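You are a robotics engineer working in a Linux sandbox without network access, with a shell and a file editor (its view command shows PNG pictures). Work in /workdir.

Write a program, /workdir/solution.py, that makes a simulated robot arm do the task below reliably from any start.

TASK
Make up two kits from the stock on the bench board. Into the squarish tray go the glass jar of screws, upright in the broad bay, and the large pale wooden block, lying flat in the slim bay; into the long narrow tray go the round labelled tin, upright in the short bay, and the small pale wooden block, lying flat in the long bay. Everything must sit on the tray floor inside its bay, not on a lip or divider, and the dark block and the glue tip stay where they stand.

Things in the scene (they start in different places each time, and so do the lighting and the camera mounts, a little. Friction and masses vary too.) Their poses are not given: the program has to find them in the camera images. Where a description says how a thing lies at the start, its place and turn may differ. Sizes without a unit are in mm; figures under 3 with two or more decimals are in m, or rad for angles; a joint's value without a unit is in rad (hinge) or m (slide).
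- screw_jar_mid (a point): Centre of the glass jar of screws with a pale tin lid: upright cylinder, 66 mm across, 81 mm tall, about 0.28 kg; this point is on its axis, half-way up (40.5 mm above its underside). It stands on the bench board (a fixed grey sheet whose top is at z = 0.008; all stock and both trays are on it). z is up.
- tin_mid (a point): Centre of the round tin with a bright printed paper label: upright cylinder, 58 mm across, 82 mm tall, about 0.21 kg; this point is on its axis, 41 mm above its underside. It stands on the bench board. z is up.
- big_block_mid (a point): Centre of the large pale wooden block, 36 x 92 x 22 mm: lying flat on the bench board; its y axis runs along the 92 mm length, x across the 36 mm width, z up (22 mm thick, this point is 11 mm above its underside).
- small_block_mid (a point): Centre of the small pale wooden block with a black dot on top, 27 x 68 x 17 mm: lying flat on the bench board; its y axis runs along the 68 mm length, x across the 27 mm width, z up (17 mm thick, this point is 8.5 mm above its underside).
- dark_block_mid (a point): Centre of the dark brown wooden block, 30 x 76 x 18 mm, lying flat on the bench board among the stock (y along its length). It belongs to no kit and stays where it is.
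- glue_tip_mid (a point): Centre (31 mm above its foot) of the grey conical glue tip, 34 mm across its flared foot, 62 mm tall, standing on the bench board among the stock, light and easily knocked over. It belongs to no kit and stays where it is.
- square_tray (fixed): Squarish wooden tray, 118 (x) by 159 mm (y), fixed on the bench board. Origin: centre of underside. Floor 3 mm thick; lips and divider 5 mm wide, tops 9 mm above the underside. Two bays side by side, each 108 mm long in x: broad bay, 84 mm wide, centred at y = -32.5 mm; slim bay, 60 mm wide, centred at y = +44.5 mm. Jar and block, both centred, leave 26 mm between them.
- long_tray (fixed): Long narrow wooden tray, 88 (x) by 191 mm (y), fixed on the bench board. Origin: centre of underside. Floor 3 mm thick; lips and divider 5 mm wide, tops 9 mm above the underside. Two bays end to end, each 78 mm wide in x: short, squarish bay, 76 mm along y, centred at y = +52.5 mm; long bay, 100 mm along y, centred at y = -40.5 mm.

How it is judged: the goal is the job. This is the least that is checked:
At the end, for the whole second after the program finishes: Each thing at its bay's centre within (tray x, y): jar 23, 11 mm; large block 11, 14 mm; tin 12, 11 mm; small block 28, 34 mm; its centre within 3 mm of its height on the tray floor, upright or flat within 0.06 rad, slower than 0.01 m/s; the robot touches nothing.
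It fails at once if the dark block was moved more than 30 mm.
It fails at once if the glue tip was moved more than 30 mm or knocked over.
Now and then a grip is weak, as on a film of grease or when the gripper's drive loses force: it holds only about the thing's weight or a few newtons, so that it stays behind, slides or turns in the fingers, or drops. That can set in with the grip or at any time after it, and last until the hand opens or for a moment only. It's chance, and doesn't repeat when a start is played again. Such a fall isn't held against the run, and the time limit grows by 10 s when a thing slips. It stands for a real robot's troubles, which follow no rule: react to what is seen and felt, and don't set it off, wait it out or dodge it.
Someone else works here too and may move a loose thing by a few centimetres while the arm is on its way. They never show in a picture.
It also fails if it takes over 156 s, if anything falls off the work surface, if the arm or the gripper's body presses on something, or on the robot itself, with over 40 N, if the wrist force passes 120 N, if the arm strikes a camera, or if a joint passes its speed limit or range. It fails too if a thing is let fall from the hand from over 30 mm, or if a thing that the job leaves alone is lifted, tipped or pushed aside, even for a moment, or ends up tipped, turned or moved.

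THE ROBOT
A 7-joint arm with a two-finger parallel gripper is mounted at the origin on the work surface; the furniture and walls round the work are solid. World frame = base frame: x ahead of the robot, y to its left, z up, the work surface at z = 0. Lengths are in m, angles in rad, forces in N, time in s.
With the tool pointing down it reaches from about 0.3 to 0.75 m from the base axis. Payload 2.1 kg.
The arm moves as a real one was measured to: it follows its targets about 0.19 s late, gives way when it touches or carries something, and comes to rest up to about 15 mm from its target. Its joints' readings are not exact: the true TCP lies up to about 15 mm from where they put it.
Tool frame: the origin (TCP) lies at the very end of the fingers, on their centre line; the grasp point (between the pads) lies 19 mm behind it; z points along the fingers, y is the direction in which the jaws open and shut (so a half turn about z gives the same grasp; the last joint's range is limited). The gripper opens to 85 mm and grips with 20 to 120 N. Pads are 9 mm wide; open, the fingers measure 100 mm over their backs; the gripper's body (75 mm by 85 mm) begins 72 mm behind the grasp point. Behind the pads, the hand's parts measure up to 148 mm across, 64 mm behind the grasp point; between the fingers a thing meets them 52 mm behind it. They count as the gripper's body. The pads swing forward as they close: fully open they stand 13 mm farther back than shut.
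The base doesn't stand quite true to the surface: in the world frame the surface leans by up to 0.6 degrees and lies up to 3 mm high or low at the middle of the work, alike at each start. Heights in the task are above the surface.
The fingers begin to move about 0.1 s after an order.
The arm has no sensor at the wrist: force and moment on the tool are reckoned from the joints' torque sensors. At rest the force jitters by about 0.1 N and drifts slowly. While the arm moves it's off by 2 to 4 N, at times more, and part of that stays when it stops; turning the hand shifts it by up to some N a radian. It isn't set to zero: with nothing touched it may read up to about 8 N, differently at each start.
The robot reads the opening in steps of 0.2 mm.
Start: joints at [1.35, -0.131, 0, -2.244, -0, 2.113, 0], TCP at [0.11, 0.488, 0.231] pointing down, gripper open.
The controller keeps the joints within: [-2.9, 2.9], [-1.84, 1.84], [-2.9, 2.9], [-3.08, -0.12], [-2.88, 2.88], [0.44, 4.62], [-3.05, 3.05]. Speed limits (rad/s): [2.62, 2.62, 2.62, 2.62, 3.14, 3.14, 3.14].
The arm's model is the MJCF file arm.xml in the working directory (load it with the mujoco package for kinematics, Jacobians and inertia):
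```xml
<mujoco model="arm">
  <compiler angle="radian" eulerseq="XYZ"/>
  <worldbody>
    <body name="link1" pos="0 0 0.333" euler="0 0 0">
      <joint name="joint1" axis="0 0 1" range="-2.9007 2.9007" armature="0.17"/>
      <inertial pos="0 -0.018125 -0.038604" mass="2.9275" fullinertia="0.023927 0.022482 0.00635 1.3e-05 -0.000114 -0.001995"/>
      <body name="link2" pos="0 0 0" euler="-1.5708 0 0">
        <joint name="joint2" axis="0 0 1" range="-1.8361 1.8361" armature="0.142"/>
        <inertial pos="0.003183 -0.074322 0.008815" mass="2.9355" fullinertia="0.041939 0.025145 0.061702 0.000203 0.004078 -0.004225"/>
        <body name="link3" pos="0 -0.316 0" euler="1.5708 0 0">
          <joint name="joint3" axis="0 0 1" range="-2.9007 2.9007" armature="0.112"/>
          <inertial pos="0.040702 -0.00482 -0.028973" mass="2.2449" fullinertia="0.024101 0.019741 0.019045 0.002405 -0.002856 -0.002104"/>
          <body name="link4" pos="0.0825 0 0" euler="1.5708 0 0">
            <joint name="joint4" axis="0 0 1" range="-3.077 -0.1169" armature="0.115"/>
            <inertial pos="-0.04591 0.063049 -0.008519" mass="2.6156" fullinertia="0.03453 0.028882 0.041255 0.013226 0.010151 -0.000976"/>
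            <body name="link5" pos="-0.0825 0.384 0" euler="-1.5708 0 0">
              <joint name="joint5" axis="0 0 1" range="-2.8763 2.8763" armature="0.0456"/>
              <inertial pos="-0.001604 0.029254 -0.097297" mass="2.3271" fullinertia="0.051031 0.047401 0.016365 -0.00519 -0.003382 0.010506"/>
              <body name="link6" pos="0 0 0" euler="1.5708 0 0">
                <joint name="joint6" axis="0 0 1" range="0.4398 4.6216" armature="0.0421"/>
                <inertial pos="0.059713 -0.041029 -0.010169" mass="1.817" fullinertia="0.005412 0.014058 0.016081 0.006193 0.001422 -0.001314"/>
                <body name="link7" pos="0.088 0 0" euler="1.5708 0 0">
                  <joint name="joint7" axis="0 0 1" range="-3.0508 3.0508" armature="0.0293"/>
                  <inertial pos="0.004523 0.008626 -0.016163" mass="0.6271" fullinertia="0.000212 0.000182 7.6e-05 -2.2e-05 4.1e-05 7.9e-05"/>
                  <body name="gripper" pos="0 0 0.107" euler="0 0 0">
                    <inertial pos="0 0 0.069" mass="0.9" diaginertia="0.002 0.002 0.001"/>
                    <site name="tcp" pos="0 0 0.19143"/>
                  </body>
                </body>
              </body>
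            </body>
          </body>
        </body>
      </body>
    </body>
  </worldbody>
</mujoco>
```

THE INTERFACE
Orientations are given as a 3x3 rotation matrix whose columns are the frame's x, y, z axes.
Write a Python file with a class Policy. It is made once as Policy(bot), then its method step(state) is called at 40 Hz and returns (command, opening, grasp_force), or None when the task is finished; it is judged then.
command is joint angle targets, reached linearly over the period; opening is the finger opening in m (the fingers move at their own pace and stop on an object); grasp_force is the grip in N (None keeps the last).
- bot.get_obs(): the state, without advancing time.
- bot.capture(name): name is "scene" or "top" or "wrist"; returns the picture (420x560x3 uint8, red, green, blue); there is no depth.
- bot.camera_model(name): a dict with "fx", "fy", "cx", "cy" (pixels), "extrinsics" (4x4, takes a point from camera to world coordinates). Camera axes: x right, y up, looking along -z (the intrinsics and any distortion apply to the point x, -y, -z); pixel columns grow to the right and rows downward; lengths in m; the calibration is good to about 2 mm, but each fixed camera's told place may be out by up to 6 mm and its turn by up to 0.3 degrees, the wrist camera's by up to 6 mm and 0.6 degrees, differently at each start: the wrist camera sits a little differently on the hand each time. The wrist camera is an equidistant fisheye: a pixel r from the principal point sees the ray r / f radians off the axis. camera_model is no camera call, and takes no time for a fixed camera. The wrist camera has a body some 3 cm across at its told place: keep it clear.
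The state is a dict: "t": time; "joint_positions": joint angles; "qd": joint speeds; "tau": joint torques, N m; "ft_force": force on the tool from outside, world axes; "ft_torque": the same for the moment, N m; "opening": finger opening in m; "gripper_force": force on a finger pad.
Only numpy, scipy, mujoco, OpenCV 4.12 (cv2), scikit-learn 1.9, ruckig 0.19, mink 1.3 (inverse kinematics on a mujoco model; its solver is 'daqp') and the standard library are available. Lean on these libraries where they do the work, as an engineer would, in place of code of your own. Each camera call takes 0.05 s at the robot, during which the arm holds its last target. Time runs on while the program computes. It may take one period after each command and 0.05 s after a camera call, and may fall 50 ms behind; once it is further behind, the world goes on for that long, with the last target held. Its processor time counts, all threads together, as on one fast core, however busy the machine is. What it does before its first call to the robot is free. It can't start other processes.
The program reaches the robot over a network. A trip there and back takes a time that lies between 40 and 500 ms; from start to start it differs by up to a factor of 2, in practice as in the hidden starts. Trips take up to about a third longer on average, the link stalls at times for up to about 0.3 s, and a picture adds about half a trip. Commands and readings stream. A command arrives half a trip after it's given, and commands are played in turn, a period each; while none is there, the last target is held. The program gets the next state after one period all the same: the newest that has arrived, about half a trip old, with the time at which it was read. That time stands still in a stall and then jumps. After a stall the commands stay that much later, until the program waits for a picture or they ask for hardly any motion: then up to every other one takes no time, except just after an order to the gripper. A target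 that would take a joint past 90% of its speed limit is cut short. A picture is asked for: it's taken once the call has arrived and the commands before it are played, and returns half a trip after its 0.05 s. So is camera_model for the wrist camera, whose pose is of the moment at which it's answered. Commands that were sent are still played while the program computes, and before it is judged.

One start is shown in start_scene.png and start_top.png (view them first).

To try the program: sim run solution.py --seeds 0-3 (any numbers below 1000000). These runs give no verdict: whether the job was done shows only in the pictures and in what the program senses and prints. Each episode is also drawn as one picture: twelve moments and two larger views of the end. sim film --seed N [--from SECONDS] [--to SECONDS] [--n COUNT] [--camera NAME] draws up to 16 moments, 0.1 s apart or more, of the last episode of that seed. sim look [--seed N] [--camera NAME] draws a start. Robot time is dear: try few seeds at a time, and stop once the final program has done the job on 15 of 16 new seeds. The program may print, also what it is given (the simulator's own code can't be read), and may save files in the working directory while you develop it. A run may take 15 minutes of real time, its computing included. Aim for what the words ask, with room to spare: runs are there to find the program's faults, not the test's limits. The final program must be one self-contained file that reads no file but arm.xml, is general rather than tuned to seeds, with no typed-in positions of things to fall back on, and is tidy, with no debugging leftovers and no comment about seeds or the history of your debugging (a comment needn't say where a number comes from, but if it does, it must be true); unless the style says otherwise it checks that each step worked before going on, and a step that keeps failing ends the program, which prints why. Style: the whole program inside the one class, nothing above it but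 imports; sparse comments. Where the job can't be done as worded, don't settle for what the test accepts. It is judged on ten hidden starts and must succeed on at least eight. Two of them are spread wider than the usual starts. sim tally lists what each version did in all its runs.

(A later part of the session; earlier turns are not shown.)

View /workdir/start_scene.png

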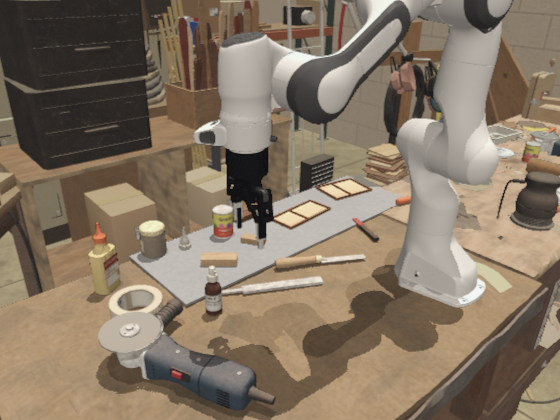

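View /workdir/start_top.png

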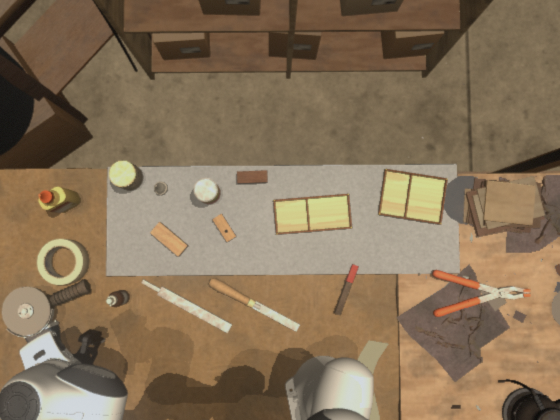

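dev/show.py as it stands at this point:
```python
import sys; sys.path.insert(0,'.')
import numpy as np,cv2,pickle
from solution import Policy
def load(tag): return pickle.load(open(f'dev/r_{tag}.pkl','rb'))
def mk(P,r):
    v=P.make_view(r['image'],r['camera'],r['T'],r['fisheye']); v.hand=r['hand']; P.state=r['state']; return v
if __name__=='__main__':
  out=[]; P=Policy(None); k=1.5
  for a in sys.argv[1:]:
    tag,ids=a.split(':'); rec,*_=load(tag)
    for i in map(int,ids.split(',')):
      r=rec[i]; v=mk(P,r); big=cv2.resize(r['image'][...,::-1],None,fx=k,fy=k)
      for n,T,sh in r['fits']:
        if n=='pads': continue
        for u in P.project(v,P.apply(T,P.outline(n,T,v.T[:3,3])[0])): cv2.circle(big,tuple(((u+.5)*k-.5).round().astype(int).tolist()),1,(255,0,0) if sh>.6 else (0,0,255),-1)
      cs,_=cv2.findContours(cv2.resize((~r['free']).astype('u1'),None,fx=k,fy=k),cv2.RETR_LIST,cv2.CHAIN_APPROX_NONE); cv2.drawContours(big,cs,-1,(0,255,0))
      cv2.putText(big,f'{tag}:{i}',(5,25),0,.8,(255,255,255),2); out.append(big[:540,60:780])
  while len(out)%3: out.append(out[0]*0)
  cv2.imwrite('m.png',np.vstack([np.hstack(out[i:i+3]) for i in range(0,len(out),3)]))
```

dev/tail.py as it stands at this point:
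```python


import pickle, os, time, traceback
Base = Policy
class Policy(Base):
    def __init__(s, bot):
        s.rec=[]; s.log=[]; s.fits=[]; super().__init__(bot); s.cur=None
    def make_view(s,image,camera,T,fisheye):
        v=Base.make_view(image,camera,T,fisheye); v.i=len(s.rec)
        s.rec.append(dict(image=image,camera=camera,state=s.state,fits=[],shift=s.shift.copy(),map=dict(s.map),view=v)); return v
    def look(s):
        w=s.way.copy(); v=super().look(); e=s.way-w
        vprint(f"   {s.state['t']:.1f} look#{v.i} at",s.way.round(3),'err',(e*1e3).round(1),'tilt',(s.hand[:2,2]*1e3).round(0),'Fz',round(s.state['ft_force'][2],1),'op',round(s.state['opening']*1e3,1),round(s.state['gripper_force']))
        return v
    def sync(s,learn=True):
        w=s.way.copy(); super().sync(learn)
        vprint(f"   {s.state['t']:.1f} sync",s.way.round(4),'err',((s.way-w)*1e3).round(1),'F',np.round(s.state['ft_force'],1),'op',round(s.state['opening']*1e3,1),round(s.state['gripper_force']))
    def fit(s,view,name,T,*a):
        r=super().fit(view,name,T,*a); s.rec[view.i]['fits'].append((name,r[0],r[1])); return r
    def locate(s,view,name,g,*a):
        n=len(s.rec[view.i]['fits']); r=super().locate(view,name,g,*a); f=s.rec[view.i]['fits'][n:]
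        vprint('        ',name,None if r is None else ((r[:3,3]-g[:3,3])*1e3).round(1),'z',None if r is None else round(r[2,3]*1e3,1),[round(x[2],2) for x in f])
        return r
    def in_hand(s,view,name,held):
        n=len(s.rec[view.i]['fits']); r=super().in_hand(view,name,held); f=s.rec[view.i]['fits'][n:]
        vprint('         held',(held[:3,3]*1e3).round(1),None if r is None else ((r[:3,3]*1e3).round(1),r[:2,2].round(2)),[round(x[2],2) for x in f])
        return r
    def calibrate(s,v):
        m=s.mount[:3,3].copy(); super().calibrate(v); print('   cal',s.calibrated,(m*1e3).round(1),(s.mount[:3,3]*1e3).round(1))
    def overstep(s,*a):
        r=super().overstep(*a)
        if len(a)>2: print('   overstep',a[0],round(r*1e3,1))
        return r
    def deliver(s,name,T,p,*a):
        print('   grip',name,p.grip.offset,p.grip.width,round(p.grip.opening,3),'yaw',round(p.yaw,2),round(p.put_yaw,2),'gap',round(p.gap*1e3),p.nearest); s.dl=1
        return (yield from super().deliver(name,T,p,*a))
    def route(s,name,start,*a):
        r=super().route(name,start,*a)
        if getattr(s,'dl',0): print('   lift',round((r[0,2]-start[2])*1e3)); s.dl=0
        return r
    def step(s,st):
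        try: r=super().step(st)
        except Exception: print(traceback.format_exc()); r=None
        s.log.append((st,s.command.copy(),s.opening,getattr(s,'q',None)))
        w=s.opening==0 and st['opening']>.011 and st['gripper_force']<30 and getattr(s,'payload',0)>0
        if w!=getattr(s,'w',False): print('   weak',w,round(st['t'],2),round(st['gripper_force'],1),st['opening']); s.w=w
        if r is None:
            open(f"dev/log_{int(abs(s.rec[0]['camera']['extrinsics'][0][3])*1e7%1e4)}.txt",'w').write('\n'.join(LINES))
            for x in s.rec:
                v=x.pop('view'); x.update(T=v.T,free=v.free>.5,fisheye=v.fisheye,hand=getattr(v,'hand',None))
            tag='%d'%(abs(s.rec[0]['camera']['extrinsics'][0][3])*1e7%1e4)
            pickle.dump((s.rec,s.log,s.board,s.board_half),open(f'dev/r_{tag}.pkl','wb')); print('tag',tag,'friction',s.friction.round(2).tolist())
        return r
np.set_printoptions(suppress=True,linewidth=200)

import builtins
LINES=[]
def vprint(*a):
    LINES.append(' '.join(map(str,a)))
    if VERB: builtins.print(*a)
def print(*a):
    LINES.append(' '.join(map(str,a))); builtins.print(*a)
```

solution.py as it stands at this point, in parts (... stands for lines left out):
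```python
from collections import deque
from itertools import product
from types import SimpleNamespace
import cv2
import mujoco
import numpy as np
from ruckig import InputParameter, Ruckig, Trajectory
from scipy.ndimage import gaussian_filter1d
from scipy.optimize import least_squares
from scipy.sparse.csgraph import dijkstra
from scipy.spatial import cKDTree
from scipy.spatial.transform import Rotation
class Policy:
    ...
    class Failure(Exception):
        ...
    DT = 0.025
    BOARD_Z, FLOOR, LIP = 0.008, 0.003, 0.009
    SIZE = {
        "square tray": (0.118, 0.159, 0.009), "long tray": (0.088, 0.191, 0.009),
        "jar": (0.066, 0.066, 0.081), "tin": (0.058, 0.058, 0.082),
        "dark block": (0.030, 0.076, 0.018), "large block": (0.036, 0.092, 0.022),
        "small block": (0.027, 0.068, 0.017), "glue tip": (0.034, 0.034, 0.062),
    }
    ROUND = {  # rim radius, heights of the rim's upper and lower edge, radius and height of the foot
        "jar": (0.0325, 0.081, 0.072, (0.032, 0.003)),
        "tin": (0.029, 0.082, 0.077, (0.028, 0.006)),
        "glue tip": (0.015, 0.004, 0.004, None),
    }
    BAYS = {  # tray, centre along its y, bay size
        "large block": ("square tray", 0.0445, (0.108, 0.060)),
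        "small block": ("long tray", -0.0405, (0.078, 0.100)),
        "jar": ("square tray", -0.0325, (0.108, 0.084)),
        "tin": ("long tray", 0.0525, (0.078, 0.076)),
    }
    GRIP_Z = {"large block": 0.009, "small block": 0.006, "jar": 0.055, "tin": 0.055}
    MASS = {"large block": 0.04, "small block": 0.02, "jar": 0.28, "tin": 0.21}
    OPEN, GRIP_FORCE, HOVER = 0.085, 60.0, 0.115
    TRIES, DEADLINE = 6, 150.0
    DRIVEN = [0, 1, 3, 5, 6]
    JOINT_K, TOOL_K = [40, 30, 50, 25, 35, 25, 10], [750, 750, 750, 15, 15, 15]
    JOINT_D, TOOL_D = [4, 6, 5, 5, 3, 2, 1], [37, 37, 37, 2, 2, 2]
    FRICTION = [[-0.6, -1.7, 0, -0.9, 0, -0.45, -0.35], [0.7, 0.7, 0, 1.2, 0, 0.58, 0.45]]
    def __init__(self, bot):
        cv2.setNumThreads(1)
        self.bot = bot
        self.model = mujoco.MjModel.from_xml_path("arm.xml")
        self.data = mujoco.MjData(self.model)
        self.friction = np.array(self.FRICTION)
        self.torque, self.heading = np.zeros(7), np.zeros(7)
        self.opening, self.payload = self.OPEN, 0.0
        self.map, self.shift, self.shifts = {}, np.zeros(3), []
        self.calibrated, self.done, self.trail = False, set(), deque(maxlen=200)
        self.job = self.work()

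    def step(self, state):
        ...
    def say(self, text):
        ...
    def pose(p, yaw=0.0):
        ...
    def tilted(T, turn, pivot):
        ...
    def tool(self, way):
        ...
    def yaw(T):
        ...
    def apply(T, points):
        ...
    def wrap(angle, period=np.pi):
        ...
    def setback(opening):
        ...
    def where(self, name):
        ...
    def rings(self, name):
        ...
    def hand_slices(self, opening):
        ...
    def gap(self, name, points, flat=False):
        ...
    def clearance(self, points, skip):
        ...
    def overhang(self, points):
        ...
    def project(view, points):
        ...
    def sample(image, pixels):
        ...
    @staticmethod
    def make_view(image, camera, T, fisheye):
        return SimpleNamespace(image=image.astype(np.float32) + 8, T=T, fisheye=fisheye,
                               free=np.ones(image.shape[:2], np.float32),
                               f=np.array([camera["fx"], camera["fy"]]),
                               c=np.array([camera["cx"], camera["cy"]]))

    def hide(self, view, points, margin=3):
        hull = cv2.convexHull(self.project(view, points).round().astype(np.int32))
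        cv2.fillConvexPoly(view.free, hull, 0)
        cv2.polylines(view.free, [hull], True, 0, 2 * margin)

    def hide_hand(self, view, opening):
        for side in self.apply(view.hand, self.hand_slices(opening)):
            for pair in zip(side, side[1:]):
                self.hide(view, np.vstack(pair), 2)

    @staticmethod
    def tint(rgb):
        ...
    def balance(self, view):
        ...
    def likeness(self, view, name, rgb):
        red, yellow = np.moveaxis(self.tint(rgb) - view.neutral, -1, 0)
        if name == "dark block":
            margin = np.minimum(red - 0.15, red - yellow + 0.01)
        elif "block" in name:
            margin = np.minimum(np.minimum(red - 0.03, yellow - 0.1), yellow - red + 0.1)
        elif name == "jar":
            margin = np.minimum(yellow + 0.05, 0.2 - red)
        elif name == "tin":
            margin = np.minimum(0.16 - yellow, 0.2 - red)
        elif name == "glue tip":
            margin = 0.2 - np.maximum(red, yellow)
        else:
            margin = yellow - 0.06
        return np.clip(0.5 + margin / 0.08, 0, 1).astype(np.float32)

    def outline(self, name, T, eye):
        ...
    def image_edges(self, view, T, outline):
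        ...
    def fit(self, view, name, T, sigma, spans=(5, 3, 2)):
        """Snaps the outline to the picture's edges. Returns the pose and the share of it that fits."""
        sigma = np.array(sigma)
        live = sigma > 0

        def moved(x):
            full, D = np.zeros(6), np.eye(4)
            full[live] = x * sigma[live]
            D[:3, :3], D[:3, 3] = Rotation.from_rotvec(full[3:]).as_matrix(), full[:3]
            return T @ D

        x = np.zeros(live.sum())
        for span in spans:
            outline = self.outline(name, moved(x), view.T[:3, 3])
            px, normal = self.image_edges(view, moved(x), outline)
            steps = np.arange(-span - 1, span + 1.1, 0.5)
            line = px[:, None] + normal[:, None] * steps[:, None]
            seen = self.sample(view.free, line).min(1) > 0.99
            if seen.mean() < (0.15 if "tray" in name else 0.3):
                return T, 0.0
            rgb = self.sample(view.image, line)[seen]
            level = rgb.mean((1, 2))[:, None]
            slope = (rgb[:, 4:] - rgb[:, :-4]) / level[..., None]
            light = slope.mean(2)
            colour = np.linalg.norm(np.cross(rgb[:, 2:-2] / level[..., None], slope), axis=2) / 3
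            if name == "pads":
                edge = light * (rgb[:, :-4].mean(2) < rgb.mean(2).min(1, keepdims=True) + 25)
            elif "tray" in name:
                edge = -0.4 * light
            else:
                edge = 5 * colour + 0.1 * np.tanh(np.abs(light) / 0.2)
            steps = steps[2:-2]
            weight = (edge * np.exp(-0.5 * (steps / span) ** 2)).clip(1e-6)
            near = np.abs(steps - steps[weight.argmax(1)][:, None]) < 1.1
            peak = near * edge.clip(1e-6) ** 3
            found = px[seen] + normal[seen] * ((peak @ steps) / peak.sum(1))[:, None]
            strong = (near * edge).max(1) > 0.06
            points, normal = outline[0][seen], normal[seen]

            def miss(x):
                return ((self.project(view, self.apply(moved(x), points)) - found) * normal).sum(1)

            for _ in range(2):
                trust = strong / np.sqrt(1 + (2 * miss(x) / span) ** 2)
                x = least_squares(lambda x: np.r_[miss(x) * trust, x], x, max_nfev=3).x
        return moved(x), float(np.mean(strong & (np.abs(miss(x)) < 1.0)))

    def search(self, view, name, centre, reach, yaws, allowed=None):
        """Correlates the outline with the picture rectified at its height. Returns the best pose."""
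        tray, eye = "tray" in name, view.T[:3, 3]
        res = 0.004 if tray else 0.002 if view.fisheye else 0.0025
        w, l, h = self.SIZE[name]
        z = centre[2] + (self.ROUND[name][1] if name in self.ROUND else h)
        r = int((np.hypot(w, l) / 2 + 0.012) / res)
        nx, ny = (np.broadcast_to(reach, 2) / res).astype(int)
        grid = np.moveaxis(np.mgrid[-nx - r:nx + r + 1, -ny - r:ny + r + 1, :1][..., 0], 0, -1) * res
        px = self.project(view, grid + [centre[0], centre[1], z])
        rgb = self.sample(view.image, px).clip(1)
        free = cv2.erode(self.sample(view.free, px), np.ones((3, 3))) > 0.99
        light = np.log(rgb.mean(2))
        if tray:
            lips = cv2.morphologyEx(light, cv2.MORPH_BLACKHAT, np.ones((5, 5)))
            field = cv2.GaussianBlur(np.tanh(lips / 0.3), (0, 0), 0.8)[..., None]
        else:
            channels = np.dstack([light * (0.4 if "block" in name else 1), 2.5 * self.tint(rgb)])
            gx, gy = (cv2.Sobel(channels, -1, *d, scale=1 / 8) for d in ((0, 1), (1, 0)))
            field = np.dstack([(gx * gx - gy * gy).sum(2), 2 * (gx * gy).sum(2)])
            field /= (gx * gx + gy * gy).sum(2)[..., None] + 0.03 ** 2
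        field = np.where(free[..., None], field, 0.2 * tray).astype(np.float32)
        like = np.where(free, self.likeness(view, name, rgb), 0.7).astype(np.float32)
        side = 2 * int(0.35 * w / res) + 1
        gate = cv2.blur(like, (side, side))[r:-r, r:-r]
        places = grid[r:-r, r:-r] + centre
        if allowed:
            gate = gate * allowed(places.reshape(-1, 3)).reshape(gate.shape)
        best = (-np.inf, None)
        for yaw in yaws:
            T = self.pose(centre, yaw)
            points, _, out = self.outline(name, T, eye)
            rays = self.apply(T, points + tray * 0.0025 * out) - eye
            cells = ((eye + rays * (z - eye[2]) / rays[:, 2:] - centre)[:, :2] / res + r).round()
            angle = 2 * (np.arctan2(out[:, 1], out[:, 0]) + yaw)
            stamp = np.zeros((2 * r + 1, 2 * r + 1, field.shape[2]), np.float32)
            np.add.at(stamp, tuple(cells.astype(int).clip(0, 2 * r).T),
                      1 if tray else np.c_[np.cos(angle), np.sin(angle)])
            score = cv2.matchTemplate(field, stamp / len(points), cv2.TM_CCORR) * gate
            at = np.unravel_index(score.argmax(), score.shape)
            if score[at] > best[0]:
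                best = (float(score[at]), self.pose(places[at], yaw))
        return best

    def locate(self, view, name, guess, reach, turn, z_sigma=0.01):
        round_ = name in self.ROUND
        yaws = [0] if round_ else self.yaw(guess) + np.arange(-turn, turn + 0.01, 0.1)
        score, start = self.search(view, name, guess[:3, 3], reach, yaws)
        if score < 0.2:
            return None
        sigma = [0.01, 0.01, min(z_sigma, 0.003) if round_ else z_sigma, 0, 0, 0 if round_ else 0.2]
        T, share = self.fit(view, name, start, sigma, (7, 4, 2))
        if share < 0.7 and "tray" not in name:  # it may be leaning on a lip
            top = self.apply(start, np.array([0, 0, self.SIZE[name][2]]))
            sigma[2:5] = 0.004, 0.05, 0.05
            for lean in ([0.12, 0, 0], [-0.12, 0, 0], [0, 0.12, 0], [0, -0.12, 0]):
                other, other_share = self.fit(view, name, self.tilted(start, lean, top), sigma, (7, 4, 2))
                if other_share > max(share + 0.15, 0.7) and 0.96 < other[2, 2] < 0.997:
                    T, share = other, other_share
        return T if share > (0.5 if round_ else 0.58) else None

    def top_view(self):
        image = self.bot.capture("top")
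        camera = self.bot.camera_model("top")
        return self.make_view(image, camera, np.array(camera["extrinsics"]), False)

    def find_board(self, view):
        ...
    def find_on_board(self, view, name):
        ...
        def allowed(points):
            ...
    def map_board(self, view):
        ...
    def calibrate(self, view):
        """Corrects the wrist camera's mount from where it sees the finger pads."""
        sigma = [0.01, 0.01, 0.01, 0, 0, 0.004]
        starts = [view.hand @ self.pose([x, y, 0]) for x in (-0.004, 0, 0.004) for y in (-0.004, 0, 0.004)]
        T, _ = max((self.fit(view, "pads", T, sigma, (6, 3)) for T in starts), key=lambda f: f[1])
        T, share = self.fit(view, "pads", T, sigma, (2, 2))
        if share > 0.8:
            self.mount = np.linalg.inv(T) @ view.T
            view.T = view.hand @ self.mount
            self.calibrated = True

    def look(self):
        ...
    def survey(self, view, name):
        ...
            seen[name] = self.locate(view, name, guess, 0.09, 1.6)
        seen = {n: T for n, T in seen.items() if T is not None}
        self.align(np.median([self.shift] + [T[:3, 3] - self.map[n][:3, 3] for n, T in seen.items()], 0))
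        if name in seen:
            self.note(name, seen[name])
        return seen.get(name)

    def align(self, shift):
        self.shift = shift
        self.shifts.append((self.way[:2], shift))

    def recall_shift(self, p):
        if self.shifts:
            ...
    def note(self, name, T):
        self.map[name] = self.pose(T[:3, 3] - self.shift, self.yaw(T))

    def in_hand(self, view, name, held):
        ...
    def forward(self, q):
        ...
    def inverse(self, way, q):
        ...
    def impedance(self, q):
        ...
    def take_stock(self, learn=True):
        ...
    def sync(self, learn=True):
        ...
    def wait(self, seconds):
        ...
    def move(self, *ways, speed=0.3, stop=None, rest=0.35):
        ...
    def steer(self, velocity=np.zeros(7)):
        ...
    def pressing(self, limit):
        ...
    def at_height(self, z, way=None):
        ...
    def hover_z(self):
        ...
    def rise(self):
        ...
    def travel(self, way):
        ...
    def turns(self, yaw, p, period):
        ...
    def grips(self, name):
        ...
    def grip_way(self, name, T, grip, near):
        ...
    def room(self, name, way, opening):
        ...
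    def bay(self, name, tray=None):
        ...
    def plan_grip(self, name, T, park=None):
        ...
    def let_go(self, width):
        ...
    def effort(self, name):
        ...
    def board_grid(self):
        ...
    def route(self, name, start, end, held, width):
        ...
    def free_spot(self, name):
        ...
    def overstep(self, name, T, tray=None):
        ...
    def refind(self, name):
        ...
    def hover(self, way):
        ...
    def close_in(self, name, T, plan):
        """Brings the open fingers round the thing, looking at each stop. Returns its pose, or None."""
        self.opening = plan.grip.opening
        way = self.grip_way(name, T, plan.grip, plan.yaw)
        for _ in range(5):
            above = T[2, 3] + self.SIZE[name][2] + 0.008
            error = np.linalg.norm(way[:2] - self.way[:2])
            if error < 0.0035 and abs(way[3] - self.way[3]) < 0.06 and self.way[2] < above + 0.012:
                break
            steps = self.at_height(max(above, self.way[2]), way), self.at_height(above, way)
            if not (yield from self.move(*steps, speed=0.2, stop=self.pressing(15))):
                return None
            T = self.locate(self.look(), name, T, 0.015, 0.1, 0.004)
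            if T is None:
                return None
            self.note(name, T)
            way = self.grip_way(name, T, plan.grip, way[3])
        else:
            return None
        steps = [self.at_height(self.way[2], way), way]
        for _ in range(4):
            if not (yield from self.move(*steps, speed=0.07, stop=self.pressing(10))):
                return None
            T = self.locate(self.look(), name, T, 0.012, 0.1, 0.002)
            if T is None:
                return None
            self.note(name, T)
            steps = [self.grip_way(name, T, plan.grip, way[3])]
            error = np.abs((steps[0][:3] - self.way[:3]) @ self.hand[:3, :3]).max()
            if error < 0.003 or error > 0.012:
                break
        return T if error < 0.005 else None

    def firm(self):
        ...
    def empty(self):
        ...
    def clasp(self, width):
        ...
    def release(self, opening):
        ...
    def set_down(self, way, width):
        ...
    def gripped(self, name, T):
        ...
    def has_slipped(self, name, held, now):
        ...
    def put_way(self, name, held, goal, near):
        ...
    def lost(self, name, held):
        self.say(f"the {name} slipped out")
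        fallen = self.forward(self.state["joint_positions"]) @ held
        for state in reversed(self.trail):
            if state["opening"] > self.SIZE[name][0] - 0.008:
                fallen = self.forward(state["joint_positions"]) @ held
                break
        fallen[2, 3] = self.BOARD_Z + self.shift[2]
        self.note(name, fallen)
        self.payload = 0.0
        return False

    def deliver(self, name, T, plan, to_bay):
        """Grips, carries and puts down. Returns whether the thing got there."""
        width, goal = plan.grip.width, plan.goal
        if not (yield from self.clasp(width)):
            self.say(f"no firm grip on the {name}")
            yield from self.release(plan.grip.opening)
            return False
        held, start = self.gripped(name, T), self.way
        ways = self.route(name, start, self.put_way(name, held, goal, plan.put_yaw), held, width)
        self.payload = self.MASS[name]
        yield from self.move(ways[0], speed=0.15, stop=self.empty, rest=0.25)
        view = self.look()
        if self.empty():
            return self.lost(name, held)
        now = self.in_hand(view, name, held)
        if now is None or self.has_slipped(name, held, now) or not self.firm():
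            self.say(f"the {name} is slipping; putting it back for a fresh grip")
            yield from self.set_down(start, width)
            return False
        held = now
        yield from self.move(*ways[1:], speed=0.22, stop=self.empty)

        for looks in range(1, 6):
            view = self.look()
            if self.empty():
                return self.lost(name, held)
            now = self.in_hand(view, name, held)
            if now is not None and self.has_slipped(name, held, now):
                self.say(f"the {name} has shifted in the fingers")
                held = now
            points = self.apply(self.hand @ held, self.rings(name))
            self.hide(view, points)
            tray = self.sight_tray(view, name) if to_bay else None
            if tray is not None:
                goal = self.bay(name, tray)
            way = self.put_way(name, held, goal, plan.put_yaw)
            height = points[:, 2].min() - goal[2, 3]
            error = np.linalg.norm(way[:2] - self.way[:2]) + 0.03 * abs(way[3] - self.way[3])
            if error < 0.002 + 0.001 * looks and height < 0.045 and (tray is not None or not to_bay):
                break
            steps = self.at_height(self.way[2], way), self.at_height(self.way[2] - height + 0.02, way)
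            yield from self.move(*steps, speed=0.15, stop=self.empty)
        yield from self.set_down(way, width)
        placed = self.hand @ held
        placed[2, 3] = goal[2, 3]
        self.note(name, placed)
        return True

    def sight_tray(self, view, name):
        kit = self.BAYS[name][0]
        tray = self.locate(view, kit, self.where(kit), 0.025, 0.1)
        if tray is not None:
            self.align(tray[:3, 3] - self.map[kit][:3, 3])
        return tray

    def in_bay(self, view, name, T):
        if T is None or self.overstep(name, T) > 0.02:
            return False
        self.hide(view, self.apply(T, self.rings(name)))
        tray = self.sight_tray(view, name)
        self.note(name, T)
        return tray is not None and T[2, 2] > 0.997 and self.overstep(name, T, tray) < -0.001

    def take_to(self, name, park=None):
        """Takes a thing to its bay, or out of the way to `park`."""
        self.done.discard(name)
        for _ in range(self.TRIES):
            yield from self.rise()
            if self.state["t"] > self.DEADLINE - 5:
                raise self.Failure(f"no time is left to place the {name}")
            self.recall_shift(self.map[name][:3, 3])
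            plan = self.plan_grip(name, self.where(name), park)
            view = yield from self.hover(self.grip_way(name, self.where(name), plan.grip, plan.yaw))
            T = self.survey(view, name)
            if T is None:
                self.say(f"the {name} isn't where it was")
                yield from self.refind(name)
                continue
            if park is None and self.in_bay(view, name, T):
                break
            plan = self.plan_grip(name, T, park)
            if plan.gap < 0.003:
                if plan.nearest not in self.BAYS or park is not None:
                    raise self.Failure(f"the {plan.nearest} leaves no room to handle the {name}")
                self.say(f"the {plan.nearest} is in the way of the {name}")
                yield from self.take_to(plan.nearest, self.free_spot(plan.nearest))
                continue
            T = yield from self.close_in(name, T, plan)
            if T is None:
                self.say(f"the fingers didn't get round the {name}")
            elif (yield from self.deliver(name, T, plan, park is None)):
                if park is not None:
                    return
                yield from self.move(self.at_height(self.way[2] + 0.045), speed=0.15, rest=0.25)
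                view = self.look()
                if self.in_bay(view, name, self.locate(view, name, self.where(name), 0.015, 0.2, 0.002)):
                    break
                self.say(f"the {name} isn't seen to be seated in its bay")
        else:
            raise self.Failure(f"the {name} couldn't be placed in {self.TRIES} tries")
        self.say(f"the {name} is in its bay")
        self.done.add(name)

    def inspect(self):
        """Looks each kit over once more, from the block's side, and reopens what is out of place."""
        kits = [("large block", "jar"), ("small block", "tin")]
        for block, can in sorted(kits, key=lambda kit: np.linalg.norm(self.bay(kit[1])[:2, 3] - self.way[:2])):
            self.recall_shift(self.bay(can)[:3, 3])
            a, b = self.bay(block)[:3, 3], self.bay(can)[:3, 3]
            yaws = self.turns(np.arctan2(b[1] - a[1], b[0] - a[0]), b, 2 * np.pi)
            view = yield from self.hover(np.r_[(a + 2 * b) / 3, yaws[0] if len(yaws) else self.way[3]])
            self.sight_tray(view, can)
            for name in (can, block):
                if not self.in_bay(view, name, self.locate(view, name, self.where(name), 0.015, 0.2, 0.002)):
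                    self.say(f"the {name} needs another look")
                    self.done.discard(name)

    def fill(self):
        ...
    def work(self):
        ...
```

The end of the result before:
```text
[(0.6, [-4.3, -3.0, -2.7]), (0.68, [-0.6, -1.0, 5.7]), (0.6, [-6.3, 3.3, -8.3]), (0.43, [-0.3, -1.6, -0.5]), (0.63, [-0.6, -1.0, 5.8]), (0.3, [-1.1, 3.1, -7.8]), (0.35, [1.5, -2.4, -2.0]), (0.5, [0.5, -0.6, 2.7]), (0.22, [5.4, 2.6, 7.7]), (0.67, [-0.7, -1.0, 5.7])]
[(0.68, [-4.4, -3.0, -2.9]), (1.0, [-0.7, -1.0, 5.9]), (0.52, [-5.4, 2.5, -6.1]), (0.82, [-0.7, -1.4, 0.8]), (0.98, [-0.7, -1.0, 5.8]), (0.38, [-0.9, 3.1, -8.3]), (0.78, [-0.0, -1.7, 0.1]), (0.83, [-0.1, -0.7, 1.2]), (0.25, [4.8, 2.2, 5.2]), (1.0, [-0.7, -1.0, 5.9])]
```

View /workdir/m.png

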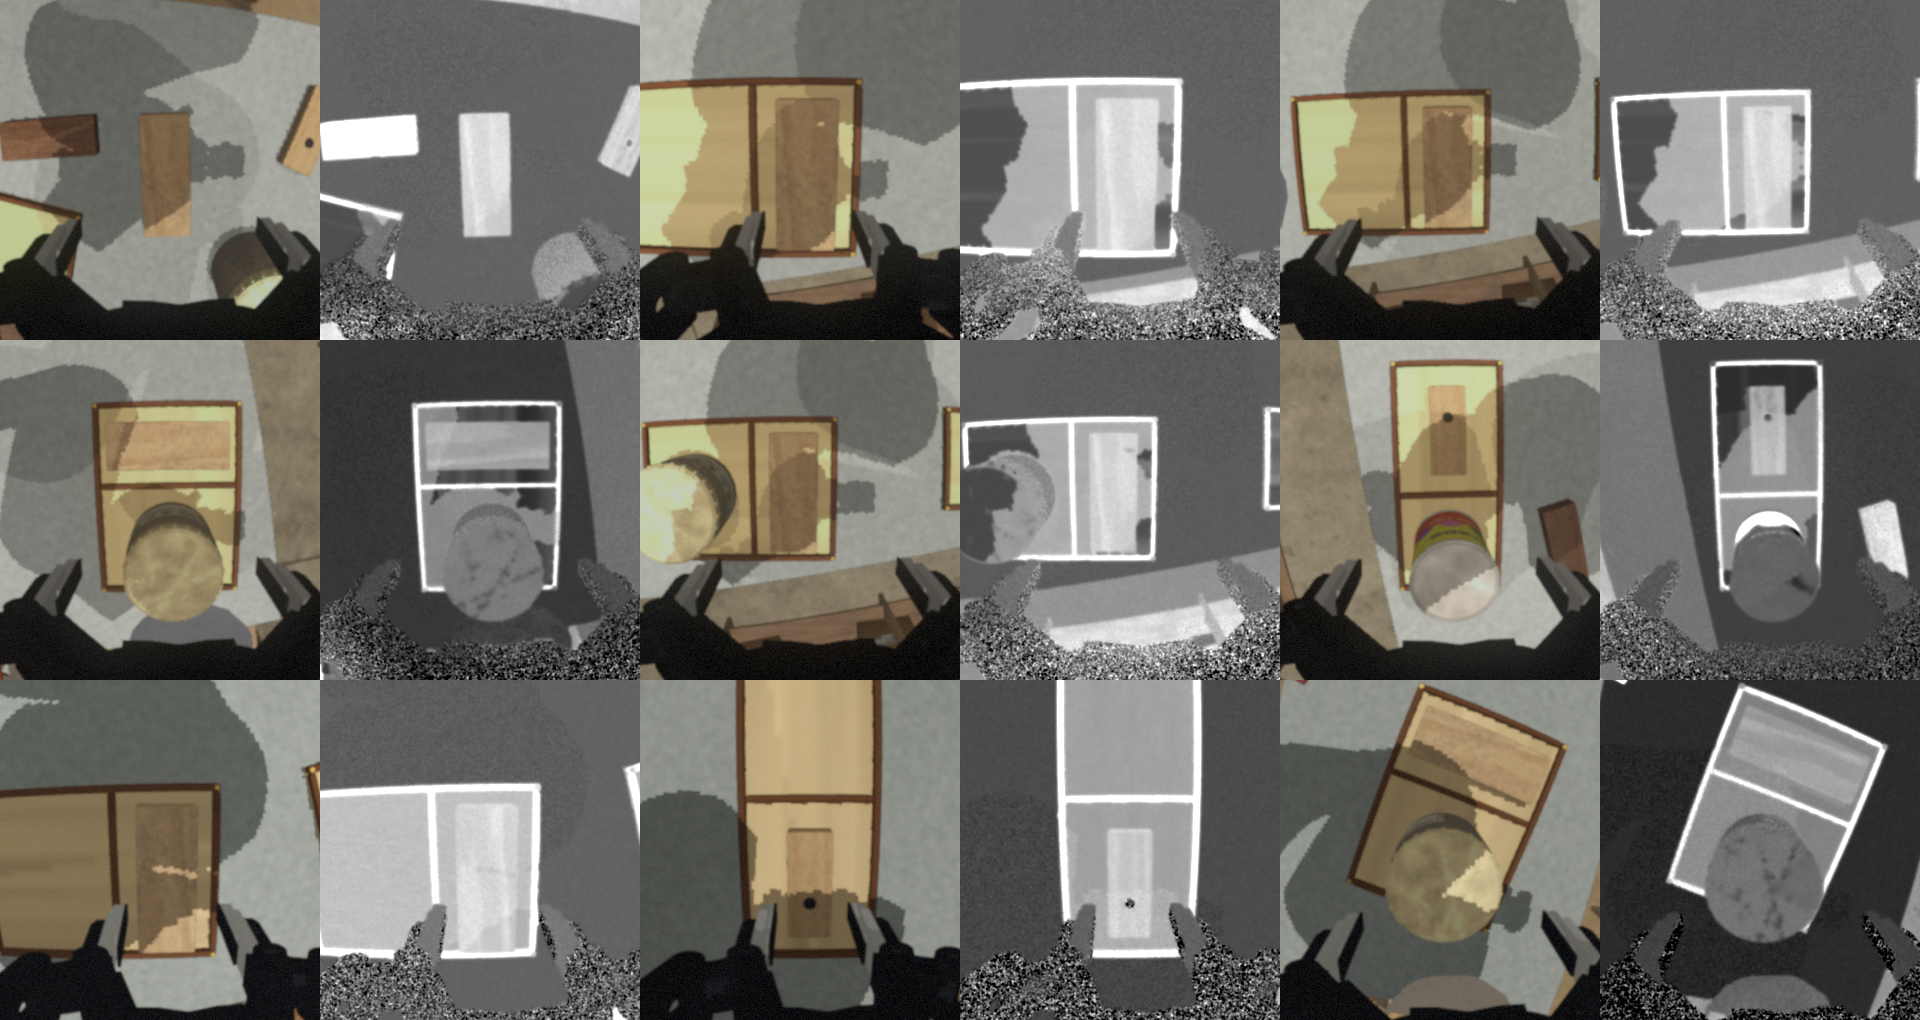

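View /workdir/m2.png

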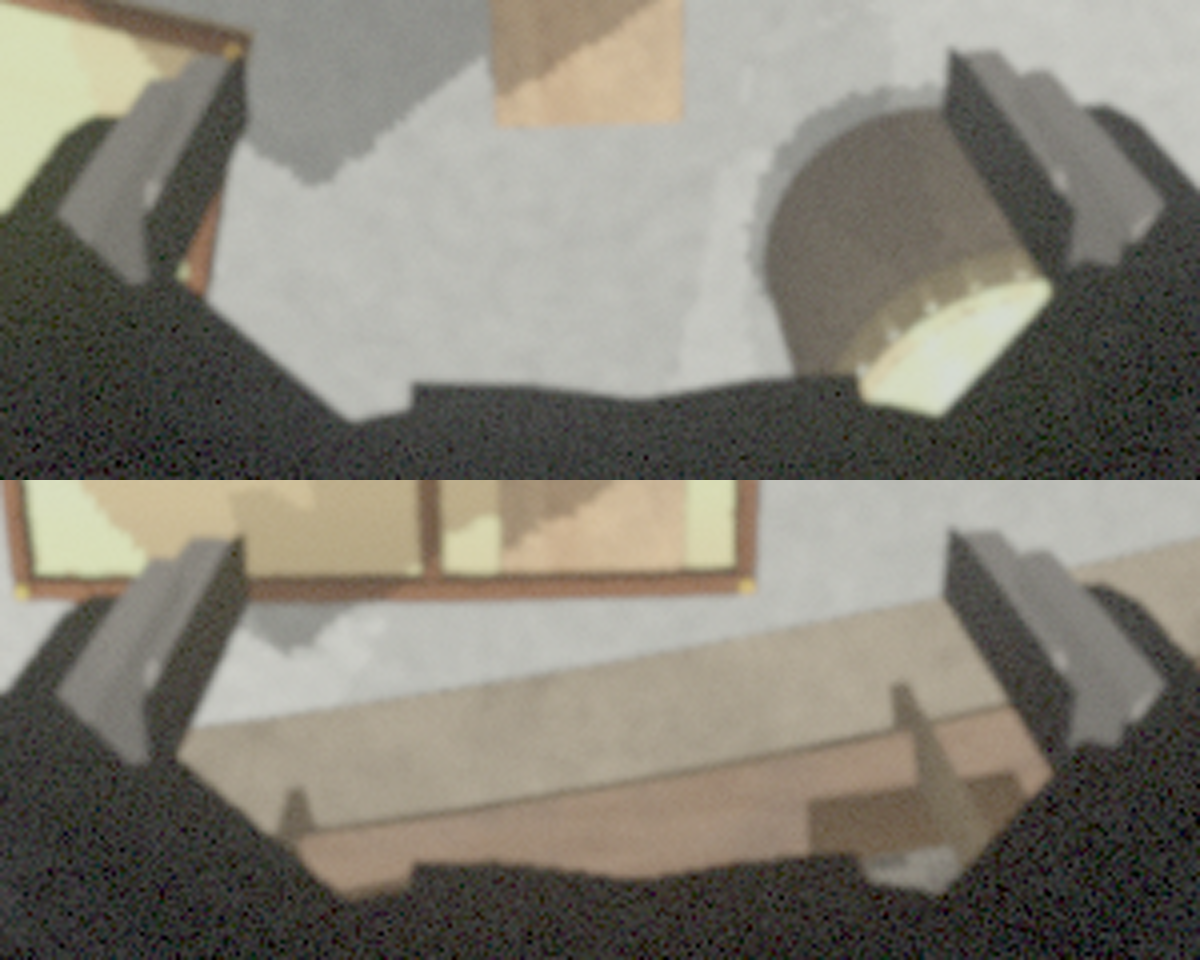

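```bash
cd /workdir; cat > dev/ed.py <<'E'
class Ed:
    def __init__(s,f='solution.py'): s.f=f; s.s=open(f).read()
    def rep(s,a,b):
        assert s.s.count(a)==1,(s.s.count(a),a); s.s=s.s.replace(a,b)
    def span(s,a,b,new):
        i=s.s.index(a); j=s.s.index(b,i) if b else len(s.s); s.s=s.s[:i]+new+s.s[j:]
    def save(s): open(s.f,'w').write(s.s)
E
python - <<'E'
import sys; sys.path.insert(0,'dev')
from ed import Ed
e=Ed(); rep,span=e.rep,e.span
rep("                               free=np.ones(image.shape[:2], np.float32),\n","                               free=np.ones(image.shape[:2], np.float32),\n                               lips=np.zeros(image.shape[:2], np.float32), trays={},\n")
rep('''            else:
                edge = 5 * colour + 0.1 * np.tanh(np.abs(light) / 0.2)
''','''            elif "block" in name:  # redder than the board and the tray floors, in light or shade
                edge = -2.5 * (slope[..., 0] * rgb[:, 2:-2, 1] - slope[..., 1] * rgb[:, 2:-2, 0]) / level
            else:
                edge = 5 * colour + 0.1 * np.tanh(np.abs(light) / 0.2)
            on_lip = self.sample(view.lips, line)[seen, 2:-2] > ("tray" in name) + 0.01
            edge[on_lip] = 0
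''')
rep("        return moved(x), float(np.mean(strong & (np.abs(miss(x)) < 1.0)))","""        fits, judged = strong & (np.abs(miss(x)) < 1.0), ~on_lip[:, len(steps) // 2]
        return moved(x), (fits & judged).sum() / max(judged.sum(), 0.6 * len(judged))""")
span("        else:\n            channels =","        field = np.where(free",'''        elif "block" in name:
            red = cv2.GaussianBlur(self.tint(rgb)[..., 0], (0, 0), 0.7)
            field = -np.dstack([cv2.Sobel(red, -1, *d, scale=1 / 8) for d in ((0, 1), (1, 0))])
            field /= np.sqrt((field ** 2).sum(2, keepdims=True) + 0.008 ** 2)
        else:
            channels = np.dstack([light, 2.5 * self.tint(rgb)])
            gx, gy = (cv2.Sobel(channels, -1, *d, scale=1 / 8) for d in ((0, 1), (1, 0)))
            field = np.dstack([(gx * gx - gy * gy).sum(2), 2 * (gx * gy).sum(2)])
            field /= (gx * gx + gy * gy).sum(2)[..., None] + 0.03 ** 2
        if not tray:
            field[cv2.dilate(self.sample(view.lips, px), np.ones((2, 2))) > 0.01] = 0
''')
rep("angle = 2 * (np.arctan2(out[:, 1], out[:, 0]) + yaw)","angle = (np.arctan2(out[:, 1], out[:, 0]) + yaw) * (2 if name in self.ROUND else 1)")
span("    def locate(","    def top_view(",'''    def locate(self, view, name, guess, reach, turn):
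        """Finds a thing near a guess, resting on the board or in a tray. Returns its pose, or None."""
        round_, tray = name in self.ROUND, "tray" in name
        yaws = [0] if round_ else self.yaw(guess) + np.arange(-turn, turn + 0.01, 0.1)
        centre = np.r_[guess[:2, 3], self.BOARD_Z + self.shift[2]]
        score, start = self.search(view, name, centre, reach, yaws)
        if score < 0.2:
            return None
        sigma = [0.01, 0.01, 0.003 if round_ else 0.01, 0, 0, 0 if round_ else 0.2]
        T, share = self.fit(view, name, start, sigma, (7, 4, 2))
        if share < 0.7 and not tray and self.may_lean(name, T):
            top = self.apply(start, np.array([0, 0, self.SIZE[name][2]]))
            sigma[2:5] = 0.004, 0.05, 0.05
            for lean in ([0.12, 0, 0], [-0.12, 0, 0], [0, 0.12, 0], [0, -0.12, 0]):
                other, other_share = self.fit(view, name, self.tilted(start, lean, top), sigma, (7, 4, 2))
                if other_share > max(share + 0.15, 0.75) and 0.96 < other[2, 2] < 0.997:
                    T, share = other, other_share
        level = abs(T[2, 3] - centre[2]) < (0.016 if self.shifts and not tray else 0.028)
        return T if level and share > (0.5 if round_ else 0.58) else None

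    def may_lean(self, name, T):
        foot = self.apply(T, self.rings(name)[:32])
        on_tray = min(self.gap(kit, foot, flat=True).min() for kit in self.TRAYS) < 0.005
        return on_tray and (name not in self.BAYS or self.overstep(name, T) > -0.003)

    def mark_lips(self, view, kit, T):
        w, l, _ = self.SIZE[kit]
        x, y = w / 2 - 0.0025, l / 2 - 0.0025
        centre, size = next(bay[1:] for bay in self.BAYS.values() if bay[0] == kit)
        divider = centre - np.sign(centre) * (size[1] / 2 + 0.0025)
        bars = [((-x, v), (x, v)) for v in (-y, divider, y)] + [((u, -y), (u, y)) for u in (-x, x)]
        corners = np.array(list(product((-0.003, 0.003), (-0.003, 0.003), (0.002, self.LIP))))
        for a, b in bars:
            stops = np.linspace([*a, 0], [*b, 0], 7)
            for pair in zip(stops, stops[1:]):
                self.paint(view, view.lips, self.apply(T, np.vstack([corners + p for p in pair])), 1, 2)

''')
span("    def hide(self","    def hide_hand",'''    def paint(self, view, mask, points, value, margin):
        hull = cv2.convexHull(self.project(view, points).round().astype(np.int32))
        cv2.fillConvexPoly(mask, hull, value)
        cv2.polylines(mask, [hull], True, value, 2 * margin)

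''')
rep("self.hide(view, np.vstack(pair), 2)","self.paint(view, view.free, np.vstack(pair), 0, 2)")
rep("    BAYS = {",'    TRAYS = "square tray", "long tray"\n    BAYS = {')
span("        starts = [view.hand @ self.pose([x, y, 0])","    def align(",'''        starts = [view.hand @ self.pose(p) for p in product((-0.004, 0, 0.004), (-0.004, 0, 0.004), (-0.003, 0.003))]
        T, _ = max((self.fit(view, "pads", T, sigma, (6, 3)) for T in starts), key=lambda f: f[1])
        T, share = self.fit(view, "pads", T, sigma, (2, 2))
        if share > self.mount_share:
            self.mount, self.mount_share = np.linalg.inv(T) @ view.T, share
            view.T = view.hand @ self.mount

    def look(self, cover=None):
        """A wrist picture with the nearby trays found. `cover`: points of a held thing, tool frame."""
        image = self.bot.capture("wrist")
        self.take_stock()
        view = self.make_view(image, self.lens, self.hand @ self.mount, True)
        view.hand = self.hand
        if self.mount_share < 0.85 and self.state["opening"] > 0.084:
            self.calibrate(view)
        self.hide_hand(view, self.state["opening"])
        self.balance(view)
        self.find_trays(view, cover)
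        return view

    def find_trays(self, view, cover):
        gaps = {kit: self.gap(kit, view.hand[None, :3, 3], flat=True)[0] for kit in self.TRAYS}
        free = view.free.copy()
        for name in self.done:
            self.paint(view, view.free, self.apply(self.where(name), self.rings(name)), 0, 3)
        if cover is not None:
            self.paint(view, view.free, self.apply(view.hand, cover), 0, 3)
        for kit in self.TRAYS:
            T = self.locate(view, kit, self.where(kit), 0.025, 0.1) if gaps[kit] < 0.07 else None
            if T is not None:
                view.trays[kit] = T
                if gaps[kit] < 0.01:
                    self.align(T[:3, 3] - self.map[kit][:3, 3])
        for kit, T in view.trays.items():
            self.mark_lips(view, kit, T)
        view.free = free

    def survey(self, view, name):
        """Finds `name` and its neighbours, and lines the map up with them."""
        seen = dict(view.trays)
        for other in [*self.BAYS, "dark block"]:
            guess = self.where(other)
            if other == name or np.linalg.norm(guess[:2, 3] - view.hand[:2, 3]) < 0.17:
                T = self.locate(view, other, guess, 0.022, 0.2)
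                if T is None and other not in self.done and other in self.BAYS:
                    T = self.locate(view, other, guess, 0.09 if other == name else 0.055, 1.6)
                if T is not None:
                    seen[other] = T
        self.align(np.median([self.shift] + [T[:3, 3] - self.map[n][:3, 3] for n, T in seen.items()], 0))
        for other in seen.keys() & self.BAYS.keys():
            self.note(other, seen[other])
        return seen.get(name)

''')
rep("self.pose(T[:3, 3] - self.shift, self.yaw(T))","self.pose([*(T[:2, 3] - self.shift[:2]), self.BOARD_Z], self.yaw(T))")
rep("self.calibrated, self.done, self.trail = False,","self.mount_share, self.done, self.trail = 0.55,")
e.s=e.s.replace("0.015, 0.1, 0.004)","0.015, 0.1)").replace("0.012, 0.1, 0.002)","0.012, 0.1)").replace("0.015, 0.2, 0.002)","0.015, 0.2)")
rep('''        for looks in range(1, 6):
            view = self.look()''','''        for looks in range(1, 6):
            view = self.look(self.apply(held, self.rings(name)))''')
rep('''            self.hide(view, points)
            tray = self.sight_tray(view, name) if to_bay else None
''','''            tray = view.trays.get(self.BAYS[name][0]) if to_bay else None
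''')
span("    def sight_tray(","    def take_to(",'''    def in_bay(self, view, name, T):
        tray = view.trays.get(self.BAYS[name][0])
        if T is None or tray is None:
            return False
        self.note(name, T)
        return T[2, 2] > 0.997 and self.overstep(name, T, tray) < -0.001

''')
rep("            self.sight_tray(view, can)\n","")
rep('''        for name in self.done:
            self.paint(view, view.free, self.apply(self.where(name), self.rings(name)), 0, 3)
''','''        for name in self.BAYS:
            if self.overstep(name, self.where(name)) < 0.02:
                self.paint(view, view.free, self.apply(self.where(name), self.rings(name)), 0, 3)
''')
rep('''        placed = self.hand @ held
        placed[2, 3] = goal[2, 3]
        self.note(name, placed)
''','''        self.note(name, self.hand @ held)
''')
rep("        fallen[2, 3] = self.BOARD_Z + self.shift[2]\n","")
e.save()
e=Ed('dev/tail.py')
e.rep("def look(s):","def look(s,*a):"); e.rep("super().look()","super().look(*a)"); e.rep("s.calibrated","round(s.mount_share,2)")
e.rep("free=v.free>.5","free=(v.free>.5)&(v.lips<.5)")
e.save()
E
cat > dev/replay.py <<'E'
import sys; sys.path.insert(0,'dev')
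from show import *
np.set_printoptions(suppress=True,linewidth=200,precision=1)
out=[]
for a in sys.argv[1:]:
  tag,ids,name=a.split(':'); rec,log,board,half=load(tag); name={'L':'large block','S':'small block','J':'jar','T':'tin'}[name]
  for i in map(int,ids.split(',')):
    r=rec[i]; P=Policy(None); P.board,P.board_half=board,half; P.map=dict(r['map']); P.shift=r['shift']; P.shifts=[1]; P.way=np.zeros(4)
    for T in P.map.values(): T[2,3]=.008
    v=mk(P,r); P.hide_hand(v,r['state']['opening']); P.balance(v); P.find_trays(v,None)
    sh=[]; f=P.fit
    def w(*a): x=f(*a); sh.append(round(x[1]*100)); return x
    P.fit=w; o=P.search
    def w2(*a): x=o(*a); sh.append(f's{x[0]:.2f}'); return x
    P.search=w2
    T=P.locate(v,name,P.where(name),.03,.3); kit=P.BAYS[name][0]
    print(a,i,sh,None if T is None else (T[:3,3]*1e3,T[:2,2]*100,round(1e3*P.overstep(name,T,v.trays.get(kit)),1)),{k:round(t[2,3]*1e3) for k,t in v.trays.items()})
    big=cv2.resize(r['image'][...,::-1],None,fx=1.5,fy=1.5)
    if T is not None:
      for u in P.project(v,P.apply(T,P.outline(name,T,v.T[:3,3])[0])): cv2.circle(big,tuple(((u+.5)*1.5-.5).round().astype(int).tolist()),1,(255,0,0),-1)
    cs,_=cv2.findContours(cv2.resize((v.lips>.5).astype('u1'),None,fx=1.5,fy=1.5),cv2.RETR_LIST,cv2.CHAIN_APPROX_NONE); cv2.drawContours(big,cs,-1,(0,255,0))
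    out.append(big[90:560,190:670])
while len(out)%4: out.append(out[0]*0)
cv2.imwrite('m.png',np.vstack([np.hstack(out[i:i+4]) for i in range(0,len(out),4)]))
E
python dev/replay.py b:1,3,7,8,9,39,40,54:L a:7,22:L a:14,29:S b:38:T b:39,46,48:J; python dev/vt.py | cut -c1-75
```

```text
b:1,3,7,8,9,39,40,54:L 1 ['s0.99', 100] (array([413.1, 218.6,   9.5]), array([0., 0.]), np.float64(370.5)) {'long tray': 20}
b:1,3,7,8,9,39,40,54:L 3 ['s0.99', 100] (array([411.9, 220.7,  10.3]), array([0., 0.]), np.float64(371.7)) {'long tray': 20}
b:1,3,7,8,9,39,40,54:L 7 ['s0.70', 98] (array([ 475.6, -171. ,   12.6]), array([0., 0.]), np.float64(-7.6)) {'square tray': 15}
b:1,3,7,8,9,39,40,54:L 8 ['s0.70', 100] (array([ 476.2, -173.5,   17.9]), array([0., 0.]), np.float64(-7.3)) {'square tray': 21}
b:1,3,7,8,9,39,40,54:L 9 ['s0.68', 100] (array([ 476.6, -171.7,   18.1]), array([0., 0.]), np.float64(-7.2)) {'square tray': 20}
b:1,3,7,8,9,39,40,54:L 39 ['s0.78', 100] (array([ 473. , -173.9,   18.8]), array([0., 0.]), np.float64(-7.5)) {'square tray': 19}
b:1,3,7,8,9,39,40,54:L 40 ['s0.71', 88] (array([ 476.1, -173.8,   14.4]), array([0., 0.]), np.float64(-7.8)) {'square tray': 21}
b:1,3,7,8,9,39,40,54:L 54 ['s0.70', 96] (array([ 476.4, -173.1,   15.1]), array([0., 0.]), np.float64(-7.3)) {'square tray': 21}
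a:7,22:L 7 ['s0.63', 70] (array([ 436.2, -130.4,   19.3]), array([0., 0.]), np.float64(-7.8)) {'square tray': 19}
a:7,22:L 22 ['s0.64', 89] (array([ 433.5, -132.2,   15.8]), array([0., 0.]), np.float64(-7.1)) {'square tray': 17}
a:14,29:S 14 ['s0.92', 89] (array([423.9,  32.9,  14.6]), array([0., 0.]), np.float64(-15.0)) {'long tray': 16}
a:14,29:S 29 ['s0.92', 91] (array([426. ,  35.7,  17. ]), array([0., 0.]), np.float64(-15.6)) {'long tray': 18}
b:38:T 38 ['s0.71', 87] (array([490.1, 108.3,  17.3]), array([0., 0.]), np.float64(-6.4)) {'long tray': 19}
b:39,46,48:J 39 ['s0.78', 87] (array([ 462.2, -252. ,   17.4]), array([0., 0.]), np.float64(-7.6)) {'square tray': 19}
b:39,46,48:J 46 ['s0.59', 86] (array([ 458. , -239.7,   18.2]), array([0., 0.]), np.float64(-0.1)) {'square tray': 19}
b:39,46,48:J 48 ['s0.63', 73] (array([ 458.3, -238.6,   18.5]), array([0., 0.]), np.float64(-0.5)) {'square tray': 19}
0 1.08 [0.444 0.14 ] [0.64 0.63 0.92 0.86 0.99 0.96 0.98 0.85]  [0.01 0.13]
1 1.25 [0.1419 0.4503] [0.58 0.59 0.94 0.89 0.99 0.97 0.98 0.78]  [-0.04  0
2 1.23 [0.1412 0.4541] [0.62 0.63 0.93 0.72 0.98 0.98 0.98 0.79]  [-0.03  0
3 1.22 [0.1395 0.4396] [0.65 0.65 0.91 0.73 0.99 0.98 0.99 0.89]  [-0.02  0
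4 1.27 [0.143  0.4664] [0.7  0.65 0.84 0.67 0.99 0.98 0.98 0.88]  [-0.03  0
5 1.33 [0.1432 0.4568] [0.66 0.66 0.88 0.71 0.98 0.94 0.98 0.86]  [-0.1   0
6 1.38 [0.4585 0.1414] [0.61 0.67 0.77 0.65 0.98 0.98 0.96 0.87]  [-0.04  0
7 1.21 [0.1433 0.467 ] [0.65 0.67 0.92 0.73 0.99 0.96 0.99 0.9 ]  [-0.06  0
8 1.28 [0.1451 0.462 ] [0.64 0.65 0.82 0.76 0.99 0.98 0.98 0.86]  [-0.08  0
9 1.37 [0.4599 0.1448] [0.63 0.62 0.84 0.75 0.98 0.98 0.98 0.83]  [-0.07  0
10 1.41 [0.139  0.4452] [0.61 0.61 0.95 0.76 0.97 0.96 0.98 0.82]  [-0.03  
11 1.52 [0.4534 0.1436] [0.76 0.78 0.93 0.82 0.98 0.97 0.99 0.87]  [0.05 0.
12 1.44 [0.455  0.1428] [0.65 0.61 0.91 0.77 0.99 0.99 0.98 0.91]  [-0.    
13 1.36 [0.1417 0.447 ] [0.62 0.61 0.93 0.79 0.99 0.98 0.98 0.87]  [0.01 0.
14 1.5 [0.1424 0.4655] [0.67 0.64 0.94 0.83 0.98 0.96 0.99 0.8 ]  [-0.04  0
15 1.44 [0.1439 0.4702] [0.65 0.62 0.77 0.73 0.99 0.97 0.98 0.84]  [-0.04  
16 1.3 [0.458 0.14 ] [0.64 0.68 0.82 0.75 0.98 0.98 0.98 0.87]  [-0.02  0.0
17 1.36 [0.1434 0.469 ] [0.62 0.6  0.94 0.74 0.99 0.99 0.99 0.79]  [-0.08  
18 1.4 [0.1384 0.4377] [0.59 0.54 0.92 0.81 0.98 0.97 0.98 0.76]  [-0.    0
19 1.4 [0.1389 0.455 ] [0.57 0.61 0.9  0.81 0.99 0.98 0.99 0.85]  [-0.02  0
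20 1.46 [0.1407 0.4406] [0.74 0.68 0.97 0.79 0.98 0.97 0.97 0.48]  [0.01 0.
21 1.45 [0.4563 0.1428] [0.67 0.65 0.92 0.81 0.99 0.98 0.98 0.87]  [-0.04  
22 1.37 [0.4564 0.1432] [0.61 0.58 0.9  0.79 0.98 0.96 0.98 0.83]  [-0.07  
23 1.37 [0.4384 0.142 ] [0.66 0.72 0.95 0.8  0.97 0.98 0.97 0.76]  [0.03 0.
24 1.28 [0.4642 0.1457] [0.69 0.65 0.87 0.72 0.98 0.95 0.97 0.84]  [-0.06  
25 1.51 [0.4543 0.1404] [0.73 0.74 0.91 0.76 0.97 0.98 0.98 0.7 ]  [-0.01  
26 1.39 [0.1396 0.4604] [0.64 0.59 0.93 0.73 0.98 0.97 0.99 0.77]  [-0.03  
27 1.46 [0.453  0.1386] [0.64 0.65 0.96 0.84 0.96 0.98 0.98 0.84]  [-0.06  
28 1.47 [0.1415 0.4642] [0.64 0.58 0.94 0.85 0.99 0.97 0.99 0.76]  [0.01 0.
29 1.33 [0.456 0.138] [0.66 0.58 0.91 0.81 0.99 0.98 0.98 0.88]  [-0.03  0.
30 1.47 [0.4388 0.1383] [0.72 0.66 0.96 0.84 0.98 0.98 0.99 0.63]  [0.07 0.
31 1.47 [0.458 0.142] [0.7  0.68 0.89 0.82 0.99 0.99 0.98 0.86]  [-0.08  0.
32 1.48 [0.458 0.142] [0.67 0.66 0.87 0.77 0.95 0.96 0.98 0.93]  [-0.06  0.
33 1.45 [0.1405 0.459 ] [0.67 0.63 0.95 0.76 0.99 0.98 0.99 0.72]  [-0.    
34 1.69 [0.143  0.4643] [0.66 0.58 0.94 0.74 0.97 0.98 0.98 0.8 ]  [-0.11  
35 1.44 [0.46  0.144] [0.55 0.57 0.94 0.85 0.98 0.99 0.98 0.77]  [-0.04  0.
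```

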